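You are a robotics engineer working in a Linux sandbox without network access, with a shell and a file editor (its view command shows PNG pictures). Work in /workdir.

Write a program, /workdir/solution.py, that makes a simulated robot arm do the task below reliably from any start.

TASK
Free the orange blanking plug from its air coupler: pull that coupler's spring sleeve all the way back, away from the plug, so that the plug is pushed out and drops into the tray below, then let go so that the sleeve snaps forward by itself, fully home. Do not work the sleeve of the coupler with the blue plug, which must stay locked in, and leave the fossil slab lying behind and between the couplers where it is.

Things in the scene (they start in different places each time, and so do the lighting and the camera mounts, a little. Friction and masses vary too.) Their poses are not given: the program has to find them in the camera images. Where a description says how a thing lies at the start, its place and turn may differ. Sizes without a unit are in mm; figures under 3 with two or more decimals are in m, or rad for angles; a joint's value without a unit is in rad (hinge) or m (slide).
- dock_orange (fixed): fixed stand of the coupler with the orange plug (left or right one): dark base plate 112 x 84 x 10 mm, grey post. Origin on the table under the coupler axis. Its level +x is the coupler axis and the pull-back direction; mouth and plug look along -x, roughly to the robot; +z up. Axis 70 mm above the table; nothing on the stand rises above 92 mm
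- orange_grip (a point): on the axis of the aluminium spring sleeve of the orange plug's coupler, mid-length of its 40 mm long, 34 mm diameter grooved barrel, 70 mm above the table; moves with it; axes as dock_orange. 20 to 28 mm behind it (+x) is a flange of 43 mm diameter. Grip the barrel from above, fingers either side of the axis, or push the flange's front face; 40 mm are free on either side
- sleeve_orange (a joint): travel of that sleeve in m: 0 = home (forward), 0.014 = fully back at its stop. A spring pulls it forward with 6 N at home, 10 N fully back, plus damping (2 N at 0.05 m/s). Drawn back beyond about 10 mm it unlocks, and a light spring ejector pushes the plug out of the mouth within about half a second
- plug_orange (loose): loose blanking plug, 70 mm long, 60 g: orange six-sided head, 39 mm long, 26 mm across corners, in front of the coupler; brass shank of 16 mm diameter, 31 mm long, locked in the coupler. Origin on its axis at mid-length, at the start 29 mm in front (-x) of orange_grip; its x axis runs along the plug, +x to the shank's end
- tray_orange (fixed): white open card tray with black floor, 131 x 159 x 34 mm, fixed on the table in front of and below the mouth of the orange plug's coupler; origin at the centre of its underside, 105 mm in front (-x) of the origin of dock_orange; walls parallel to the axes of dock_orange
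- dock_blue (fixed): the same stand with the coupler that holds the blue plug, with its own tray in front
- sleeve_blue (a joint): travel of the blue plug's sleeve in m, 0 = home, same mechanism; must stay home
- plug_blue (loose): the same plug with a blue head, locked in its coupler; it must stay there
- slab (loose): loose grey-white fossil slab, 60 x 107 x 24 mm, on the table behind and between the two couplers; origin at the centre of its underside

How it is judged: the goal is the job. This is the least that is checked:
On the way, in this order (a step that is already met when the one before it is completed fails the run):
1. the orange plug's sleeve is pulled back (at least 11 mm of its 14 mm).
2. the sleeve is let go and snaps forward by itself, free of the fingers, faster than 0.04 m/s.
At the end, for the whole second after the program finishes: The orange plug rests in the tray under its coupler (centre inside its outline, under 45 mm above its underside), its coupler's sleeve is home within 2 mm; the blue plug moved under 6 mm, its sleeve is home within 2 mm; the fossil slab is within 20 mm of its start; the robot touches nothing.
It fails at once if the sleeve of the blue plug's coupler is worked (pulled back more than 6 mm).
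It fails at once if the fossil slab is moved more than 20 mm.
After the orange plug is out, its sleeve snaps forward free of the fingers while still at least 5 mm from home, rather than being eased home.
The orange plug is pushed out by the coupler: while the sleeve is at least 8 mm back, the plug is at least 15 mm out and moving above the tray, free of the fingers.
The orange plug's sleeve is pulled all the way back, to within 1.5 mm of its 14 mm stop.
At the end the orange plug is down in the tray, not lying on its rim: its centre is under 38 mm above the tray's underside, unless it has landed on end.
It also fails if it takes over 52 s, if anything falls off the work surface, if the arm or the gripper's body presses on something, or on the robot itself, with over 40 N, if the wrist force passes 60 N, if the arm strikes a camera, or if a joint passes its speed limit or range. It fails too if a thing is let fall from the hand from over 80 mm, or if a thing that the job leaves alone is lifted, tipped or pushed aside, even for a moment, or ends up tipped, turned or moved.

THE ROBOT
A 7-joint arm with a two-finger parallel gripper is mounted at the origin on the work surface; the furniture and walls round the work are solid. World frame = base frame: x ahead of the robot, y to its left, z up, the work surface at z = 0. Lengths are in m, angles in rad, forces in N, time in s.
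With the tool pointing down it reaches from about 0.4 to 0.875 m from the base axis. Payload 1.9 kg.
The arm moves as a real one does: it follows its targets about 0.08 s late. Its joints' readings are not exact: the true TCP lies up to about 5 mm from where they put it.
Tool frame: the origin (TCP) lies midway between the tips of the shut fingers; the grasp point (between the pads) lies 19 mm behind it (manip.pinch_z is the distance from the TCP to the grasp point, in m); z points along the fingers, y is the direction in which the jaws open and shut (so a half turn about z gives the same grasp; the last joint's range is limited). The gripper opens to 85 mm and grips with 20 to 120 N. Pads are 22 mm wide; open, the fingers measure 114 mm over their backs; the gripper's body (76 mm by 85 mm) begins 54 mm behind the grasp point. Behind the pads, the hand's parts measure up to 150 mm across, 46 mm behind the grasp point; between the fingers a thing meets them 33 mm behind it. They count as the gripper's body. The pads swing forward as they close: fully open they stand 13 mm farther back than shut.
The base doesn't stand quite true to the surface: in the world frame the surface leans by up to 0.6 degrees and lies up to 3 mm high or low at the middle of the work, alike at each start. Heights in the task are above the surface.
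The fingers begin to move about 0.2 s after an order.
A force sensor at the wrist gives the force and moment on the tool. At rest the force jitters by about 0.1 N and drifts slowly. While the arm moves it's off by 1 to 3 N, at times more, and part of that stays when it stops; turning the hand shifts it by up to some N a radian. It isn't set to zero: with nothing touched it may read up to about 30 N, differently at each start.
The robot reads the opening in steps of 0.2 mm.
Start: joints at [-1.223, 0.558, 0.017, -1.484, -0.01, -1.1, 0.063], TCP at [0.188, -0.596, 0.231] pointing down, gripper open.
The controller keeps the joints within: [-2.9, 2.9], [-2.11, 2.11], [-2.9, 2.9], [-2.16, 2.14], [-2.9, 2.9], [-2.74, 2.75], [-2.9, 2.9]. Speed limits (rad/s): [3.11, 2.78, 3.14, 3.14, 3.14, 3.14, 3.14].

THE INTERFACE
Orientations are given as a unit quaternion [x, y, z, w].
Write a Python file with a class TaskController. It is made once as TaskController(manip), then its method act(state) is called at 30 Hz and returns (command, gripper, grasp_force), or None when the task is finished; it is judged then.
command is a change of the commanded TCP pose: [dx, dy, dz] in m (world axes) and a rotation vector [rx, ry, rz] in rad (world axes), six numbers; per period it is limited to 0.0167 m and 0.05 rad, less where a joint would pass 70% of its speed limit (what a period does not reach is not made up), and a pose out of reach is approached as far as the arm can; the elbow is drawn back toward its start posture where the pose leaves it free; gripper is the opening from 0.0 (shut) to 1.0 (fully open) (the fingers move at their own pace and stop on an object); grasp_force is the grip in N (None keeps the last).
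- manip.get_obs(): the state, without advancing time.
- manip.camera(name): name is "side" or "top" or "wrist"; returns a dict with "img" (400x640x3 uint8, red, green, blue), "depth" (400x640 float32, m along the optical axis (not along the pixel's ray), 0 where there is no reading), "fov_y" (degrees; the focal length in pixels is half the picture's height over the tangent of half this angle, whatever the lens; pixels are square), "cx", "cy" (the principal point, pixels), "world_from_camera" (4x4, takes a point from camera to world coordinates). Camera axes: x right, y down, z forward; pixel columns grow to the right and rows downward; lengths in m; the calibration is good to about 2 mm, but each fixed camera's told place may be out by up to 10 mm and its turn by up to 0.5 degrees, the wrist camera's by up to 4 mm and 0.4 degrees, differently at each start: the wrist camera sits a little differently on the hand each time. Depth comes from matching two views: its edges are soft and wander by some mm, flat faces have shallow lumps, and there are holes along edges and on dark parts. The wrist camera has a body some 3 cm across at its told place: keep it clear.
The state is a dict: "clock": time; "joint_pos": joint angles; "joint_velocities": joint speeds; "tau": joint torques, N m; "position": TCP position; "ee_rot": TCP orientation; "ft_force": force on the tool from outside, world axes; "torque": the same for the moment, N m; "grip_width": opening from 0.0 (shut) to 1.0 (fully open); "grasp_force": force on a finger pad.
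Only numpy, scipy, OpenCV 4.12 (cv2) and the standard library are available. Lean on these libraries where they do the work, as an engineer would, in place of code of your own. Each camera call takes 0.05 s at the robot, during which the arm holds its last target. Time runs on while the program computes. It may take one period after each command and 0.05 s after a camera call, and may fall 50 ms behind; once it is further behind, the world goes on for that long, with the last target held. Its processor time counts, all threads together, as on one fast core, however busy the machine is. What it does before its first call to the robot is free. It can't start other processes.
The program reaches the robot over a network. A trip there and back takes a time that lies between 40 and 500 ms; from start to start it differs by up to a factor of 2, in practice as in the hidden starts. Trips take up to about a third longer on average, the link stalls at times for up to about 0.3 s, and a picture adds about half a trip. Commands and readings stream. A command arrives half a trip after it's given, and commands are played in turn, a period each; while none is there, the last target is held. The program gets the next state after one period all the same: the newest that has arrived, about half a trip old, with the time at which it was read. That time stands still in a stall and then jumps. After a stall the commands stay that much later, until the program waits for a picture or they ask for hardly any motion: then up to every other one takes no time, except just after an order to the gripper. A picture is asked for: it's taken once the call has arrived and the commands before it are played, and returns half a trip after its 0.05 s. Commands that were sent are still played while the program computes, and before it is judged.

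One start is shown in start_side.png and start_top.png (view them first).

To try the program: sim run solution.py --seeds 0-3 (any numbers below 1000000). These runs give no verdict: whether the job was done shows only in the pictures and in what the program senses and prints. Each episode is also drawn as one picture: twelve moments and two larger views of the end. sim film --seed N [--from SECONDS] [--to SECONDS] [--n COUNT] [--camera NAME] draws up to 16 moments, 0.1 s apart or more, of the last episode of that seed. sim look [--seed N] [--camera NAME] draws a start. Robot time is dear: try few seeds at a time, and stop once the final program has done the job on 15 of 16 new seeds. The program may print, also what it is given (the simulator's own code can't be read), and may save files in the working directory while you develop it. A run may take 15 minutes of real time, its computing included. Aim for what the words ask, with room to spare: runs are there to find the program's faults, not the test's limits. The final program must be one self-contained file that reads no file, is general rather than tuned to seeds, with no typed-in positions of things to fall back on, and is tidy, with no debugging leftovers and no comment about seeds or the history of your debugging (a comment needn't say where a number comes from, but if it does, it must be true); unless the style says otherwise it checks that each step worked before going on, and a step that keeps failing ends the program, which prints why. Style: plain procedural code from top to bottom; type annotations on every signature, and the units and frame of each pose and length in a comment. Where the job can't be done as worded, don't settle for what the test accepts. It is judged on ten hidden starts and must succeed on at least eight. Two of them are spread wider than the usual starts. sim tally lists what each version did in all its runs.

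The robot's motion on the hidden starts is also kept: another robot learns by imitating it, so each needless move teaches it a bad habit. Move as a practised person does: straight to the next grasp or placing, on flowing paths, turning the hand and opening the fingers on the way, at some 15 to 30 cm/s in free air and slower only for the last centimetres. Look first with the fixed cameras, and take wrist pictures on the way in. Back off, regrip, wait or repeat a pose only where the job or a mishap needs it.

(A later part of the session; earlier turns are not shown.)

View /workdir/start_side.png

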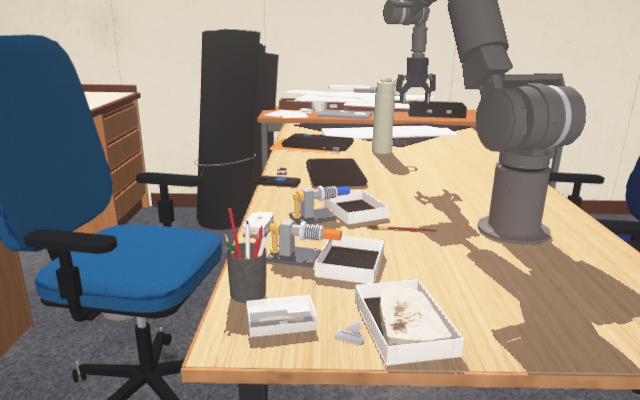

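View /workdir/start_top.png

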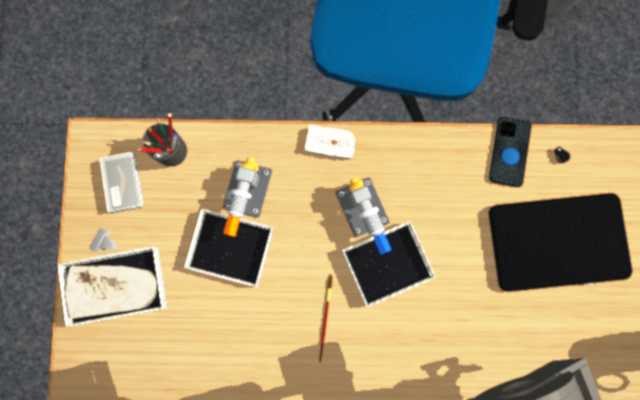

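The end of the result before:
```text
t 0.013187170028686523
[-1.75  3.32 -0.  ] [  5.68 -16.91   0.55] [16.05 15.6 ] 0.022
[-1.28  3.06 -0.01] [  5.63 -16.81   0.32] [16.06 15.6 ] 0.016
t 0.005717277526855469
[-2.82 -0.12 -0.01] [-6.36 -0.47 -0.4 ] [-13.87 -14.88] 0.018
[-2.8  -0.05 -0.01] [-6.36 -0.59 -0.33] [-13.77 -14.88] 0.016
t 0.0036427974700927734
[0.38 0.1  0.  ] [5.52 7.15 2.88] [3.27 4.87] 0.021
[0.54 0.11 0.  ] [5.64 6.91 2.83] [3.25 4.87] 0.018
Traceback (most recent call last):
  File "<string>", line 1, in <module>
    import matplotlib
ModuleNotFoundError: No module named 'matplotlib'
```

```bash
cd /workdir; cat solution.py wrap.txt > dev.py; sim run dev.py --seeds 1-2; cat > lg.py <<'E'
import pickle,sys,numpy as np
np.set_printoptions(precision=2,suppress=True,linewidth=200)
d=pickle.load(open(sys.argv[1],'rb'));C=d['coupler'];Rm=C[:3,:3]
i0=d['pics'][1][3];f0=d['log'][i0+1][0]['ft_force'];m0=d['log'][i0+1][0]['torque']
st_=int(sys.argv[2]) if len(sys.argv)>2 else 2
print([p[3] for p in d['pics']], 'max cpu',max(l[3] for l in d['log']))
for i,(st,p,o,t) in list(enumerate(d['log']))[i0-2::st_]:
    print(i,'%.2f'%st['clock'],'cmd',(p-C[:3,3])@Rm*1e3,'pos',(st['position']-C[:3,3])@Rm*1e3,'F',(st['ft_force']-f0)@Rm,'o %.0f w %.1f g %.1f'%(o*1e3,st['grip_width']*85,st['grasp_force']))
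E
```

```text
seed 1: ran (12.96 s)
  peaks (forces smoothed over 0.04 s; joint_speed as a share of its limit): {'wrist_N': 24.79, 'joint_speed': 0.13}
  printed:
    [ 4.25888826e-04  4.83096645e-03 -1.68942142e-05] [ 0.00239969 -0.01822633  0.00039128] [0.96045246 0.27844403 0.        ] [0.96314661 0.26897697 0.        ]
    /workdir/data/r373990.pkl
seed 2: ran (14.57 s)
  peaks (forces smoothed over 0.04 s; joint_speed as a share of its limit): {'wrist_N': 31.18, 'joint_speed': 0.15}
  printed:
    [-2.79057540e-03  3.46642969e-03 -2.49812622e-05] [-0.00529798 -0.0033916  -0.0003955 ] [ 0.97153466 -0.23689744  0.        ] [ 0.96646217 -0.25680903 -0.        ]
    /workdir/data/r363498.pkl
seed 1 drawn, picture: /workdir/pics/film_7_1.png
seed 2 drawn, picture: /workdir/pics/film_7_2.png
2 run
```

```bash
cd /workdir; python3 lg.py data/r373990.pkl; python3 lg.py data/r363498.pkl 3
```

View /workdir/pics/film_7_1.png

```text
[0, 69, 234, 292] max cpu 0.027534592000000024
67 2.49 cmd [-9.23 18.28 59.64] pos [-32.62 -37.72 100.95] F [ 1.37 -0.66 -0.14] o 64 w 63.9 g 0.0
69 2.61 cmd [-9.22 18.3  59.59] pos [-20.41 -14.35  88.43] F [0.2 0.1 2.2] o 64 w 63.9 g 0.0
71 3.17 cmd [-9.15 17.78 59.02] pos [-9.64 17.47 61.05] F [-0.12 -0.35  0.19] o 64 w 63.9 g 0.0
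73 3.24 cmd [-8.94 16.04 57.09] pos [-9.5  18.02 60.88] F [ 0.07  0.18 -0.15] o 64 w 63.9 g 0.0
75 3.29 cmd [-8.56 12.85 53.25] pos [-9.42 18.16 60.82] F [ 0.27  0.18 -0.19] o 64 w 63.9 g 0.0
77 3.35 cmd [-8.04  8.58 47.25] pos [-9.42 18.33 60.66] F [-0.33 -0.21 -0.1 ] o 64 w 63.9 g 0.0
79 3.43 cmd [-7.51  4.19 39.16] pos [-9.39 18.47 60.53] F [-0.04 -0.03  0.17] o 64 w 63.9 g 0.0
81 3.50 cmd [-7.13  1.03 29.73] pos [-9.77 18.53 60.34] F [-0.16  0.02 -0.05] o 64 w 63.9 g 0.0
83 3.58 cmd [-7.   0.  19.8] pos [-11.31  18.43  59.54] F [-0.1   0.01 -0.3 ] o 64 w 63.9 g 0.0
85 3.64 cmd [-7.  -0.   9.8] pos [-12.74  17.91  57.53] F [-0.27  0.41 -1.17] o 64 w 63.9 g 0.0
87 3.69 cmd [-7.   -0.    0.17] pos [-12.64  16.12  55.4 ] F [-1.13  0.46 -0.4 ] o 64 w 63.9 g 0.0
89 3.77 cmd [-7.   -0.   -7.96] pos [-10.33  10.49  49.67] F [0.54 0.63 0.47] o 64 w 63.9 g 0.0
91 3.83 cmd [ -7.    -0.   -13.82] pos [-9.1   6.83 44.31] F [ 0.22 -0.44  0.13] o 64 w 63.9 g 0.0
93 3.89 cmd [ -7.    -0.   -17.23] pos [-8.19  2.88 35.11] F [-0.8  -0.57 -0.05] o 64 w 63.9 g 0.0
95 3.96 cmd [ -7.    -0.   -18.56] pos [-7.95  0.62 24.73] F [-1.05  0.11 -2.24] o 64 w 63.9 g 0.0
97 4.03 cmd [ -7.   -0.  -18.7] pos [-6.67 -1.18 14.92] F [-1.18  0.82 -0.58] o 64 w 63.9 g 0.0
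99 4.11 cmd [ -7.   -0.  -18.7] pos [-4.6  -3.03  3.53] F [ 0.27  0.   -0.29] o 0 w 63.9 g 0.0
101 4.17 cmd [ -7.   -0.  -18.7] pos [-3.48 -4.07 -4.75] F [ 0.08 -0.2  -0.12] o 0 w 63.9 g 0.0
103 4.23 cmd [ -7.   -0.  -18.7] pos [ -3.78  -3.97 -10.89] F [ 0.37 -0.98 -1.06] o 0 w 63.9 g 0.0
105 4.30 cmd [ -7.   -0.  -18.7] pos [ -5.15  -2.42 -15.94] F [ 0.57  0.04 -0.78] o 0 w 63.9 g 0.0
107 4.38 cmd [ -7.   -0.  -18.7] pos [ -6.    -1.47 -18.22] F [ 0.01  0.   -0.  ] o 0 w 63.9 g 0.0
109 4.42 cmd [ -7.   -0.  -18.7] pos [ -6.14  -1.26 -18.25] F [-0.14 -0.34  0.32] o 0 w 63.9 g 0.0
111 4.49 cmd [ -7.   -0.  -18.7] pos [ -6.56  -0.82 -18.18] F [-0.04  0.23  0.18] o 0 w 63.9 g 0.0
113 4.56 cmd [ -7.   -0.  -18.7] pos [ -7.01  -0.44 -18.08] F [ 0.09 -0.13  0.14] o 0 w 63.9 g 0.0
115 4.63 cmd [ -7.   -0.  -18.7] pos [ -7.53   0.02 -18.  ] F [ 0.46 -0.16 -0.23] o 0 w 58.2 g 0.0
117 4.69 cmd [ -7.   -0.  -18.7] pos [ -7.95   0.37 -17.92] F [ 0.03 -0.47 -0.42] o 0 w 49.6 g 0.0
119 4.78 cmd [ -7.   -0.  -18.7] pos [ -8.48   0.83 -17.82] F [-0.03 -0.15 -0.08] o 0 w 37.3 g 0.0
121 4.83 cmd [ -7.   -0.  -18.7] pos [ -8.69   1.04 -17.66] F [ 4.65 -3.75  4.23] o 0 w 32.9 g 35.3
123 4.91 cmd [ -7.   -0.  -18.7] pos [ -8.64   1.   -17.64] F [ 1.23 -1.83  4.37] o 0 w 32.9 g 35.4
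125 4.97 cmd [ -7.   -0.  -18.7] pos [ -8.62   0.96 -17.77] F [-1.22  2.41 14.9 ] o 0 w 32.9 g 36.4
127 5.03 cmd [ -7.   -0.  -18.7] pos [ -8.6    0.92 -17.82] F [-1.9   3.83 18.95] o 0 w 32.9 g 36.8
129 5.11 cmd [ -7.   -0.  -18.7] pos [ -8.6    0.95 -17.78] F [-1.98  3.55 17.04] o 0 w 32.9 g 36.7
131 5.16 cmd [ -7.   -0.  -18.7] pos [ -8.6    0.89 -17.78] F [-2.26  3.72 17.17] o 0 w 32.9 g 36.7
133 5.21 cmd [ -7.   -0.  -18.7] pos [ -8.59   0.91 -17.77] F [-1.64  3.21 16.17] o 0 w 32.9 g 36.6
135 5.30 cmd [ -7.   -0.  -18.7] pos [ -8.59   0.94 -17.76] F [-1.59  3.24 16.72] o 0 w 32.9 g 36.6
137 5.37 cmd [ -7.   -0.  -18.7] pos [ -8.62   0.92 -17.77] F [-1.56  3.34 16.73] o 0 w 32.9 g 36.6
139 5.42 cmd [ -7.   -0.  -18.7] pos [ -8.56   0.91 -17.76] F [-1.57  3.29 16.5 ] o 0 w 32.9 g 36.6
141 5.49 cmd [ -7.   -0.  -18.7] pos [ -8.59   0.92 -17.78] F [-1.47  3.28 16.5 ] o 0 w 32.9 g 36.6
143 5.58 cmd [ -6.99  -0.   -18.7 ] pos [ -8.61   0.91 -17.77] F [-1.6   3.29 16.56] o 0 w 32.9 g 36.6
145 5.62 cmd [ -6.85  -0.   -18.7 ] pos [ -8.59   0.91 -17.78] F [-1.51  3.34 16.6 ] o 0 w 32.9 g 36.6
147 5.71 cmd [ -6.46   0.   -18.7 ] pos [ -8.61   0.92 -17.76] F [-1.52  3.34 16.54] o 0 w 32.9 g 36.6
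149 5.77 cmd [ -5.93  -0.   -18.7 ] pos [ -8.59   0.9  -17.76] F [-1.6   3.44 16.56] o 0 w 32.9 g 36.6
151 5.83 cmd [ -5.4  -0.  -18.7] pos [ -8.59   0.92 -17.76] F [-1.52  3.34 16.61] o 0 w 32.9 g 36.6
153 5.90 cmd [ -4.87  -0.   -18.7 ] pos [ -8.61   0.92 -17.79] F [-1.45  3.39 16.66] o 0 w 32.9 g 36.6
155 5.97 cmd [ -4.33   0.   -18.7 ] pos [ -8.59   0.9  -17.76] F [-1.6   3.46 16.63] o 0 w 32.9 g 36.6
157 6.03 cmd [ -3.8  -0.  -18.7] pos [ -8.58   0.92 -17.76] F [-1.95  3.21 16.36] o 0 w 32.9 g 36.6
159 6.09 cmd [ -3.27  -0.   -18.7 ] pos [ -8.57   0.93 -17.78] F [-3.03  3.02 16.61] o 0 w 32.9 g 36.6
161 6.14 cmd [ -2.73  -0.   -18.7 ] pos [ -8.58   0.93 -17.77] F [-4.27  2.87 17.33] o 0 w 32.9 g 36.7
163 6.24 cmd [ -2.2  -0.  -18.7] pos [ -8.51   0.94 -17.79] F [-6.54  2.94 19.41] o 0 w 32.9 g 36.9
165 6.31 cmd [ -1.67  -0.   -18.7 ] pos [ -8.29   0.93 -17.8 ] F [-6.9   3.08 19.82] o 0 w 32.9 g 36.9
167 6.38 cmd [ -1.13  -0.   -18.7 ] pos [ -7.89   0.95 -17.77] F [-7.35  3.42 19.88] o 0 w 32.9 g 36.9
169 6.43 cmd [ -0.6  -0.  -18.7] pos [ -7.41   0.95 -17.78] F [-7.03  3.36 20.26] o 0 w 32.9 g 37.0
171 6.45 cmd [ -0.07  -0.   -18.7 ] pos [ -7.29   0.93 -17.77] F [-7.22  3.06 19.9 ] o 0 w 32.9 g 37.0
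173 6.57 cmd [  0.47  -0.   -18.7 ] pos [ -6.46   0.94 -17.77] F [-7.59  3.39 20.46] o 0 w 32.9 g 37.0
175 6.62 cmd [  1.   -0.  -18.7] pos [ -6.02   0.94 -17.79] F [-7.48  3.26 20.49] o 0 w 32.9 g 37.0
177 6.71 cmd [  1.53   0.   -18.7 ] pos [ -5.4    0.93 -17.78] F [-8.37  2.88 21.22] o 0 w 32.9 g 37.0
179 6.76 cmd [  2.07  -0.   -18.7 ] pos [ -5.06   0.93 -17.76] F [-7.93  3.22 21.11] o 0 w 32.9 g 37.1
181 6.83 cmd [  2.6  -0.  -18.7] pos [ -4.55   0.94 -17.76] F [-8.19  3.36 20.92] o 0 w 32.9 g 37.1
183 6.91 cmd [  3.13  -0.   -18.7 ] pos [ -3.93   0.92 -17.75] F [-8.53  3.36 21.22] o 0 w 32.9 g 37.1
185 6.96 cmd [  3.67  -0.   -18.7 ] pos [ -3.61   0.9  -17.75] F [-8.72  3.72 21.56] o 0 w 32.9 g 37.1
187 7.02 cmd [  4.2  -0.  -18.7] pos [ -3.18   0.9  -17.76] F [-8.52  3.29 21.63] o 0 w 32.9 g 37.1
189 7.10 cmd [  4.73  -0.   -18.7 ] pos [ -2.53   0.91 -17.75] F [-8.82  3.45 21.89] o 0 w 32.9 g 37.1
191 7.16 cmd [  5.27   0.   -18.7 ] pos [ -2.11   0.89 -17.73] F [-8.95  3.77 21.88] o 0 w 32.9 g 37.2
193 7.22 cmd [  5.8  -0.  -18.7] pos [ -1.62   0.91 -17.74] F [-9.2   3.17 21.83] o 0 w 32.9 g 37.2
195 7.30 cmd [  6.33  -0.   -18.7 ] pos [ -1.07   0.9  -17.72] F [-9.44  3.06 22.06] o 0 w 32.9 g 37.2
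197 7.37 cmd [  6.87  -0.   -18.7 ] pos [ -0.56   0.9  -17.72] F [-9.75  3.39 22.73] o 0 w 32.9 g 37.2
199 7.44 cmd [  7.4  -0.  -18.7] pos [ -0.04   0.88 -17.72] F [-9.66  3.53 23.02] o 0 w 32.9 g 37.2
201 7.50 cmd [  7.93  -0.   -18.7 ] pos [  0.79   0.87 -17.71] F [-9.03  4.28 22.71] o 0 w 32.9 g 37.2
203 7.57 cmd [  8.47  -0.   -18.7 ] pos [  1.11   0.92 -17.82] F [-9.67  1.53 13.3 ] o 0 w 32.9 g 36.5
205 7.63 cmd [  9.   -0.  -18.7] pos [  1.34   0.9  -18.  ] F [-9.18  1.57 12.33] o 0 w 32.9 g 36.5
207 7.70 cmd [  9.52  -0.   -18.7 ] pos [  1.72   0.93 -18.14] F [-9.66  1.11 14.33] o 0 w 32.9 g 37.1
209 7.78 cmd [  9.88  -0.   -18.7 ] pos [  2.21   0.89 -18.13] F [-9.8   1.43 15.16] o 0 w 32.9 g 37.2
211 7.82 cmd [ 10.   -0.  -18.7] pos [  2.56   0.9  -18.15] F [-10.09   1.64  14.91] o 0 w 32.9 g 37.2
213 7.89 cmd [ 10.   -0.  -18.7] pos [  3.1    0.91 -18.14] F [-10.     1.5   14.46] o 0 w 32.9 g 37.2
215 7.97 cmd [ 10.   -0.  -18.7] pos [  3.69   0.91 -18.14] F [-10.05   1.5   15.02] o 0 w 32.9 g 37.2
217 8.04 cmd [ 10.   -0.  -18.7] pos [  4.2    0.89 -18.14] F [-10.52   1.59  14.93] o 0 w 32.9 g 37.2
219 8.11 cmd [ 10.   -0.  -18.7] pos [  4.64   0.9  -18.12] F [-10.43   1.63  15.39] o 0 w 32.9 g 37.2
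221 8.18 cmd [ 10.   -0.  -18.7] pos [  5.05   0.88 -18.12] F [-10.46   1.69  15.91] o 0 w 32.9 g 37.2
223 8.24 cmd [ 10.   -0.  -18.7] pos [  5.31   0.87 -18.13] F [-10.45   1.79  15.93] o 0 w 32.9 g 37.3
225 8.31 cmd [ 10.   -0.  -18.7] pos [  5.37   0.89 -18.12] F [-10.38   1.77  15.69] o 0 w 32.9 g 37.2
227 8.37 cmd [ 10.   -0.  -18.7] pos [  5.36   0.87 -18.1 ] F [-10.45   1.65  15.37] o 0 w 32.9 g 37.2
229 8.43 cmd [ 10.   -0.  -18.7] pos [  5.32   0.9  -18.12] F [-10.39   1.57  15.26] o 0 w 32.9 g 37.2
231 8.50 cmd [ 10.   -0.  -18.7] pos [  5.35   0.86 -18.11] F [-10.21   1.66  15.29] o 0 w 32.9 g 37.2
233 8.57 cmd [ 10.   -0.  -18.7] pos [  5.31   0.88 -18.12] F [-10.41   1.63  15.23] o 0 w 32.9 g 37.2
235 9.12 cmd [ 10.   -0.  -18.7] pos [  5.3    0.9  -18.12] F [-10.43   1.84  15.5 ] o 64 w 32.9 g 37.2
237 9.19 cmd [ 10.   -0.  -18.7] pos [  5.32   0.86 -18.11] F [-10.34   1.7   15.49] o 64 w 32.9 g 37.2
239 9.27 cmd [ 10.   -0.  -18.7] pos [  5.31   0.91 -18.13] F [-10.24   1.74  15.52] o 64 w 32.9 g 37.2
241 9.32 cmd [ 10.   -0.  -18.7] pos [  5.34   0.89 -18.11] F [-10.39   1.73  15.54] o 64 w 32.9 g 37.2
243 9.38 cmd [ 10.   -0.  -18.7] pos [  5.33   0.88 -18.12] F [-10.44   1.7   15.53] o 64 w 32.9 g 37.2
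245 9.43 cmd [ 10.   -0.  -18.7] pos [  5.29   0.9  -18.12] F [-10.37   1.79  15.47] o 64 w 32.9 g 37.2
247 9.49 cmd [ 10.   -0.  -18.7] pos [  5.37   0.87 -18.09] F [-10.36   1.72  15.29] o 64 w 32.9 g 37.2
249 9.57 cmd [ 10.   -0.  -18.7] pos [  5.17   0.91 -18.09] F [-9.95  0.04 12.73] o 64 w 32.9 g 36.9
251 9.65 cmd [ 10.   -0.  -18.7] pos [  6.15   1.04 -18.17] F [-0.44 -0.3   0.09] o 64 w 41.2 g 0.0
253 9.69 cmd [ 10.   -0.  -18.7] pos [  7.08   0.93 -18.19] F [ 0.19 -0.16  0.35] o 64 w 47.3 g 0.0
255 9.76 cmd [ 10.   -0.  -18.7] pos [  8.27   0.73 -18.23] F [-0.04 -0.09  0.39] o 64 w 57.1 g 0.0
257 9.86 cmd [ 10.   -0.  -18.7] pos [  9.54   0.62 -18.21] F [-0.17 -0.14  0.09] o 64 w 63.9 g 0.0
259 9.93 cmd [ 10.   -0.  -18.7] pos [ 10.03   0.49 -18.16] F [-0.07  0.12 -0.17] o 64 w 63.9 g 0.0
261 10.00 cmd [ 10.   -0.  -18.7] pos [  9.94  -0.03 -18.  ] F [-0.1   0.06 -0.21] o 64 w 63.9 g 0.0
263 10.06 cmd [ 10.   -0.  -18.7] pos [  9.88  -0.31 -17.91] F [-0.1   0.03  0.07] o 64 w 63.9 g 0.0
265 10.12 cmd [ 10.    -0.   -18.46] pos [ 10.02  -0.45 -17.83] F [-0.22 -0.13 -0.01] o 64 w 63.9 g 0.0
267 10.18 cmd [ 10.    -0.   -16.87] pos [ 10.12  -0.54 -17.8 ] F [-0.18  0.12  0.15] o 64 w 63.9 g 0.0
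269 10.25 cmd [ 10.   -0.  -13.1] pos [ 10.21  -0.61 -17.79] F [-0.14 -0.07  0.01] o 64 w 63.9 g 0.0
271 10.32 cmd [10.   -0.   -6.87] pos [ 10.26  -0.62 -17.79] F [ 0.19 -0.49  0.04] o 64 w 63.9 g 0.0
273 10.38 cmd [10.   -0.    1.54] pos [ 10.03  -0.42 -17.79] F [-0.07 -0.12 -0.03] o 64 w 63.9 g 0.0
275 10.46 cmd [10.  -0.  11.3] pos [ 10.    -0.42 -17.77] F [-0.14  0.   -0.06] o 64 w 63.9 g 0.0
277 10.53 cmd [10.  -0.  21.3] pos [  9.9   -0.3  -17.68] F [-0.05 -0.27 -0.26] o 64 w 63.9 g 0.0
279 10.57 cmd [10.  -0.  31.3] pos [  9.6   -0.09 -17.55] F [-0.07  0.01 -0.4 ] o 64 w 63.9 g 0.0
281 10.67 cmd [10.   -0.   41.06] pos [  8.3    0.88 -16.03] F [-0.53  0.03 -0.93] o 64 w 63.9 g 0.0
283 10.71 cmd [10.   -0.   49.47] pos [  7.97   1.17 -13.36] F [-0.43 -0.39 -0.09] o 64 w 63.9 g 0.0
285 10.79 cmd [10.  -0.  55.7] pos [ 8.31  1.2  -3.57] F [-0.44  1.63 -0.94] o 64 w 63.9 g 0.0
287 10.87 cmd [10.   -0.   59.47] pos [9.23 0.81 8.62] F [-1.72  0.67  0.17] o 64 w 63.9 g 0.0
289 10.93 cmd [10.   -0.   61.06] pos [ 9.88  0.66 18.38] F [ 0.69 -0.13  0.59] o 64 w 63.9 g 0.0
291 10.99 cmd [10.  -0.  61.3] pos [10.32  0.82 28.93] F [-0.24 -1.02  0.68] o 64 w 63.9 g 0.0
[0, 120, 284, 342] max cpu 0.03865022899999998
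118 4.24 cmd [-1.63  3.42 60.4 ] pos [ 23.48 -26.74  79.87] F [-0.21 -0.5  -0.26] o 64 w 63.9 g 0.0
121 4.82 cmd [-1.69  3.39 60.17] pos [-0.66  2.39 61.95] F [0. 0. 0.] o 64 w 63.9 g 0.0
124 4.92 cmd [-2.48  2.88 57.14] pos [-1.25  2.83 61.69] F [-0.44 -0.3  -0.14] o 64 w 63.9 g 0.0
127 5.01 cmd [-4.28  1.74 49.  ] pos [-1.44  2.94 61.57] F [-0.4  -0.42 -0.33] o 64 w 63.9 g 0.0
130 5.10 cmd [-6.21  0.5  36.  ] pos [-1.67  2.99 61.39] F [-0.24  0.06 -0.33] o 64 w 63.9 g 0.0
133 5.21 cmd [-7.    0.   21.07] pos [-1.57  2.27 60.7 ] F [-0.39 -0.58 -0.28] o 64 w 63.9 g 0.0
136 5.31 cmd [-7.  -0.   6.1] pos [-0.81  2.74 58.01] F [-0.42  0.47 -0.49] o 64 w 63.9 g 0.0
139 5.42 cmd [-7.   -0.   -7.04] pos [-3.13  1.67 48.21] F [-1.82  0.5   0.42] o 64 w 63.9 g 0.0
142 5.49 cmd [ -7.    -0.   -15.38] pos [-5.13  0.6  37.92] F [-1.58 -0.13 -0.11] o 64 w 63.9 g 0.0
145 5.62 cmd [ -7.    -0.   -18.48] pos [-6.52 -0.21 18.7 ] F [-0.79 -0.09  0.44] o 64 w 63.9 g 0.0
148 5.70 cmd [ -7.   -0.  -18.7] pos [-6.72 -0.33  5.92] F [ 0.02  0.07 -0.27] o 0 w 63.9 g 0.0
151 5.82 cmd [ -7.   -0.  -18.7] pos [-7.3  -0.66 -9.41] F [-0.29 -0.12 -1.42] o 0 w 63.9 g 0.0
154 5.91 cmd [ -7.   -0.  -18.7] pos [ -7.62  -0.86 -16.53] F [-0.14 -1.25 -0.21] o 0 w 63.9 g 0.0
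157 6.02 cmd [ -7.   -0.  -18.7] pos [ -7.76  -0.98 -18.78] F [-0.65 -0.14 -0.29] o 0 w 63.9 g 0.0
160 6.12 cmd [ -7.   -0.  -18.7] pos [ -8.18  -1.25 -18.63] F [-0.65 -0.13 -0.02] o 0 w 63.9 g 0.0
163 6.22 cmd [ -7.   -0.  -18.7] pos [ -8.7   -1.62 -18.51] F [-0.45 -0.2  -0.3 ] o 0 w 60.6 g 0.0
166 6.32 cmd [ -7.   -0.  -18.7] pos [ -9.18  -1.99 -18.38] F [-0.49 -0.23 -0.15] o 0 w 45.9 g 0.0
169 6.42 cmd [ -7.   -0.  -18.7] pos [ -8.61   2.49 -17.65] F [-7.36  7.25 20.38] o 0 w 32.9 g 34.8
172 6.48 cmd [ -7.   -0.  -18.7] pos [ -8.61   2.44 -17.61] F [-5.73 13.99 15.6 ] o 0 w 32.9 g 34.5
175 6.60 cmd [ -7.   -0.  -18.7] pos [ -9.14   2.43 -17.49] F [-2.47 12.91  4.4 ] o 0 w 32.9 g 33.3
178 6.72 cmd [ -7.   -0.  -18.7] pos [ -9.1    2.47 -17.57] F [-6.4  11.78 13.2 ] o 0 w 32.9 g 34.1
181 6.82 cmd [ -7.   -0.  -18.7] pos [ -9.06   2.45 -17.57] F [-6.56 11.71 12.43] o 0 w 32.9 g 34.1
184 6.92 cmd [ -7.   -0.  -18.7] pos [ -9.04   2.49 -17.58] F [-6.83 11.34 12.98] o 0 w 32.9 g 34.1
187 6.98 cmd [ -7.   -0.  -18.7] pos [ -8.98   2.51 -17.56] F [-6.96 11.19 13.21] o 0 w 32.9 g 34.2
190 7.10 cmd [ -7.   -0.  -18.7] pos [ -8.9    2.49 -17.57] F [-7.12 10.99 13.28] o 0 w 32.9 g 34.2
193 7.21 cmd [ -6.99  -0.   -18.7 ] pos [ -8.85   2.48 -17.57] F [-6.68 11.88 12.91] o 0 w 32.9 g 34.2
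196 7.32 cmd [ -6.69  -0.   -18.7 ] pos [ -8.87   2.5  -17.55] F [-6.89 11.24 12.85] o 0 w 32.9 g 34.1
199 7.42 cmd [ -5.93  -0.   -18.7 ] pos [ -8.87   2.49 -17.56] F [-6.66 11.4  12.73] o 0 w 32.9 g 34.1
202 7.48 cmd [ -5.13  -0.   -18.7 ] pos [ -8.85   2.51 -17.55] F [-6.73 11.41 12.86] o 0 w 32.9 g 34.1
205 7.62 cmd [ -4.33  -0.   -18.7 ] pos [ -8.85   2.5  -17.55] F [-6.76 11.42 12.75] o 0 w 32.9 g 34.1
208 7.72 cmd [ -3.53  -0.   -18.7 ] pos [ -8.69   2.53 -17.58] F [-7.37 11.49 12.77] o 0 w 32.9 g 34.1
211 7.82 cmd [ -2.73  -0.   -18.7 ] pos [ -8.04   2.48 -17.56] F [-7.91 11.47 13.91] o 0 w 32.9 g 34.2
214 7.89 cmd [ -1.93  -0.   -18.7 ] pos [ -7.45   2.49 -17.56] F [-7.99 11.14 14.27] o 0 w 32.9 g 34.2
217 8.00 cmd [ -1.13  -0.   -18.7 ] pos [ -6.59   2.47 -17.57] F [-8.06 11.54 14.85] o 0 w 32.9 g 34.3
220 8.11 cmd [ -0.33  -0.   -18.7 ] pos [ -5.8    2.51 -17.55] F [-8.   11.73 15.55] o 0 w 32.9 g 34.3
223 8.22 cmd [  0.47  -0.   -18.7 ] pos [ -5.     2.48 -17.53] F [-8.67 11.44 15.34] o 0 w 32.9 g 34.4
226 8.30 cmd [  1.27  -0.   -18.7 ] pos [ -4.34   2.48 -17.53] F [-8.91 11.7  15.69] o 0 w 32.9 g 34.4
229 8.42 cmd [  2.07  -0.   -18.7 ] pos [ -3.46   2.48 -17.52] F [-8.85 11.46 16.03] o 0 w 32.9 g 34.4
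232 8.52 cmd [  2.87  -0.   -18.7 ] pos [ -2.74   2.44 -17.53] F [-9.1  11.35 16.43] o 0 w 32.9 g 34.5
235 8.62 cmd [  3.67  -0.   -18.7 ] pos [ -1.98   2.45 -17.53] F [-9.52 11.36 16.23] o 0 w 32.9 g 34.5
238 8.72 cmd [  4.47  -0.   -18.7 ] pos [ -1.24   2.47 -17.51] F [-9.53 11.52 16.67] o 0 w 32.9 g 34.5
241 8.77 cmd [  5.27  -0.   -18.7 ] pos [ -0.87   2.46 -17.51] F [-9.78 11.45 16.85] o 0 w 32.9 g 34.5
244 8.92 cmd [  6.07  -0.   -18.7 ] pos [  0.37   2.39 -17.57] F [-9.97 12.48 15.62] o 0 w 32.9 g 34.5
247 8.98 cmd [  6.87  -0.   -18.7 ] pos [  0.6    2.41 -17.75] F [-9.99 12.71 12.58] o 0 w 32.9 g 34.3
250 9.12 cmd [  7.67  -0.   -18.7 ] pos [  1.53   2.4  -17.89] F [-10.06  12.92  13.51] o 0 w 32.9 g 34.6
253 9.20 cmd [  8.47  -0.   -18.7 ] pos [  2.19   2.37 -17.85] F [-10.12  13.17  13.02] o 0 w 32.9 g 34.6
256 9.29 cmd [  9.27  -0.   -18.7 ] pos [  2.88   2.39 -17.86] F [-10.33  12.88  13.63] o 0 w 32.9 g 34.6
259 9.42 cmd [  9.88  -0.   -18.7 ] pos [  3.8    2.41 -17.83] F [-11.02  12.77  14.2 ] o 0 w 32.9 g 34.6
262 9.52 cmd [ 10.   -0.  -18.7] pos [  4.51   2.4  -17.82] F [-11.13  12.22  14.38] o 0 w 32.9 g 34.7
265 9.61 cmd [ 10.   -0.  -18.7] pos [  5.15   2.39 -17.86] F [-11.2   12.03  14.82] o 0 w 32.9 g 34.7
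268 9.62 cmd [ 10.   -0.  -18.7] pos [  5.19   2.39 -17.84] F [-12.09  12.32  15.02] o 0 w 32.9 g 34.7
271 9.82 cmd [ 10.   -0.  -18.7] pos [  5.19   2.35 -17.91] F [-18.78  13.7   22.32] o 0 w 32.9 g 35.4
274 9.91 cmd [ 10.   -0.  -18.7] pos [  5.17   2.37 -17.91] F [-17.89  12.37  21.81] o 0 w 32.9 g 35.4
277 10.02 cmd [ 10.   -0.  -18.7] pos [  5.14   2.36 -17.92] F [-17.72  12.32  20.86] o 0 w 32.9 g 35.3
280 10.11 cmd [ 10.   -0.  -18.7] pos [  5.17   2.38 -17.9 ] F [-18.11  12.18  21.54] o 0 w 32.9 g 35.4
283 10.22 cmd [ 10.   -0.  -18.7] pos [  5.21   2.37 -17.9 ] F [-18.41  12.04  21.95] o 0 w 32.9 g 35.4
286 10.78 cmd [ 10.   -0.  -18.7] pos [  5.16   2.37 -17.91] F [-17.57  12.45  21.21] o 64 w 32.9 g 35.3
289 10.91 cmd [ 10.   -0.  -18.7] pos [  5.15   2.37 -17.92] F [-17.5   12.28  21.13] o 64 w 32.9 g 35.3
292 11.01 cmd [ 10.   -0.  -18.7] pos [  5.19   2.35 -17.89] F [-17.56  12.36  21.29] o 64 w 32.9 g 35.3
295 11.09 cmd [ 10.   -0.  -18.7] pos [  5.18   2.37 -17.87] F [-17.56  12.39  21.19] o 64 w 32.9 g 35.3
298 11.21 cmd [ 10.   -0.  -18.7] pos [  5.19   2.35 -17.92] F [-14.96  12.94  11.01] o 64 w 33.5 g 13.8
301 11.32 cmd [ 10.   -0.  -18.7] pos [  6.47  -1.05 -18.31] F [-1.38 -0.43  0.09] o 64 w 48.6 g 0.0
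304 11.39 cmd [ 10.   -0.  -18.7] pos [  7.9   -1.13 -18.29] F [-0.81 -0.73 -0.15] o 64 w 59.6 g 0.0
307 11.47 cmd [ 10.   -0.  -18.7] pos [  9.    -0.44 -18.18] F [-0.43 -0.25 -0.  ] o 64 w 63.9 g 0.0
310 11.57 cmd [ 10.   -0.  -18.7] pos [  9.62  -0.03 -18.1 ] F [-0.51 -0.34 -0.14] o 64 w 63.9 g 0.0
313 11.72 cmd [ 10.   -0.  -18.7] pos [ 10.28  -0.89 -17.85] F [-0.49 -0.02  0.06] o 64 w 63.9 g 0.0
316 11.81 cmd [ 10.   -0.  -17.9] pos [ 10.58  -1.13 -17.75] F [-0.42 -0.34  0.12] o 64 w 63.9 g 0.0
319 11.87 cmd [ 10.   -0.  -13.1] pos [ 10.46  -0.99 -17.77] F [-0.43 -0.15 -0.04] o 64 w 63.9 g 0.0
322 12.02 cmd [10.  -0.  -2.9] pos [ 10.51  -1.04 -17.77] F [-0.61 -0.19 -0.09] o 64 w 63.9 g 0.0
325 12.07 cmd [10.  -0.  11.3] pos [ 10.35  -0.81 -17.78] F [-0.45 -0.04 -0.12] o 64 w 63.9 g 0.0
328 12.22 cmd [10.  -0.  26.3] pos [  9.58  -0.8  -17.53] F [ 0.12 -0.16 -0.11] o 64 w 63.9 g 0.0
331 12.29 cmd [10.   -0.   41.06] pos [  8.46  -1.52 -16.28] F [-0.33 -0.65 -0.9 ] o 64 w 63.9 g 0.0
334 12.42 cmd [10.   -0.   52.89] pos [ 8.39 -1.49 -4.46] F [-1.09  0.52 -0.12] o 64 w 63.9 g 0.0
337 12.49 cmd [10.   -0.   59.47] pos [ 8.93 -0.91  7.28] F [ 0.34 -1.66 -0.65] o 64 w 63.9 g 0.0
340 12.62 cmd [10.   -0.   61.27] pos [ 9.76  0.02 28.35] F [ 0.45 -1.75  0.39] o 64 w 63.9 g 0.0
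```

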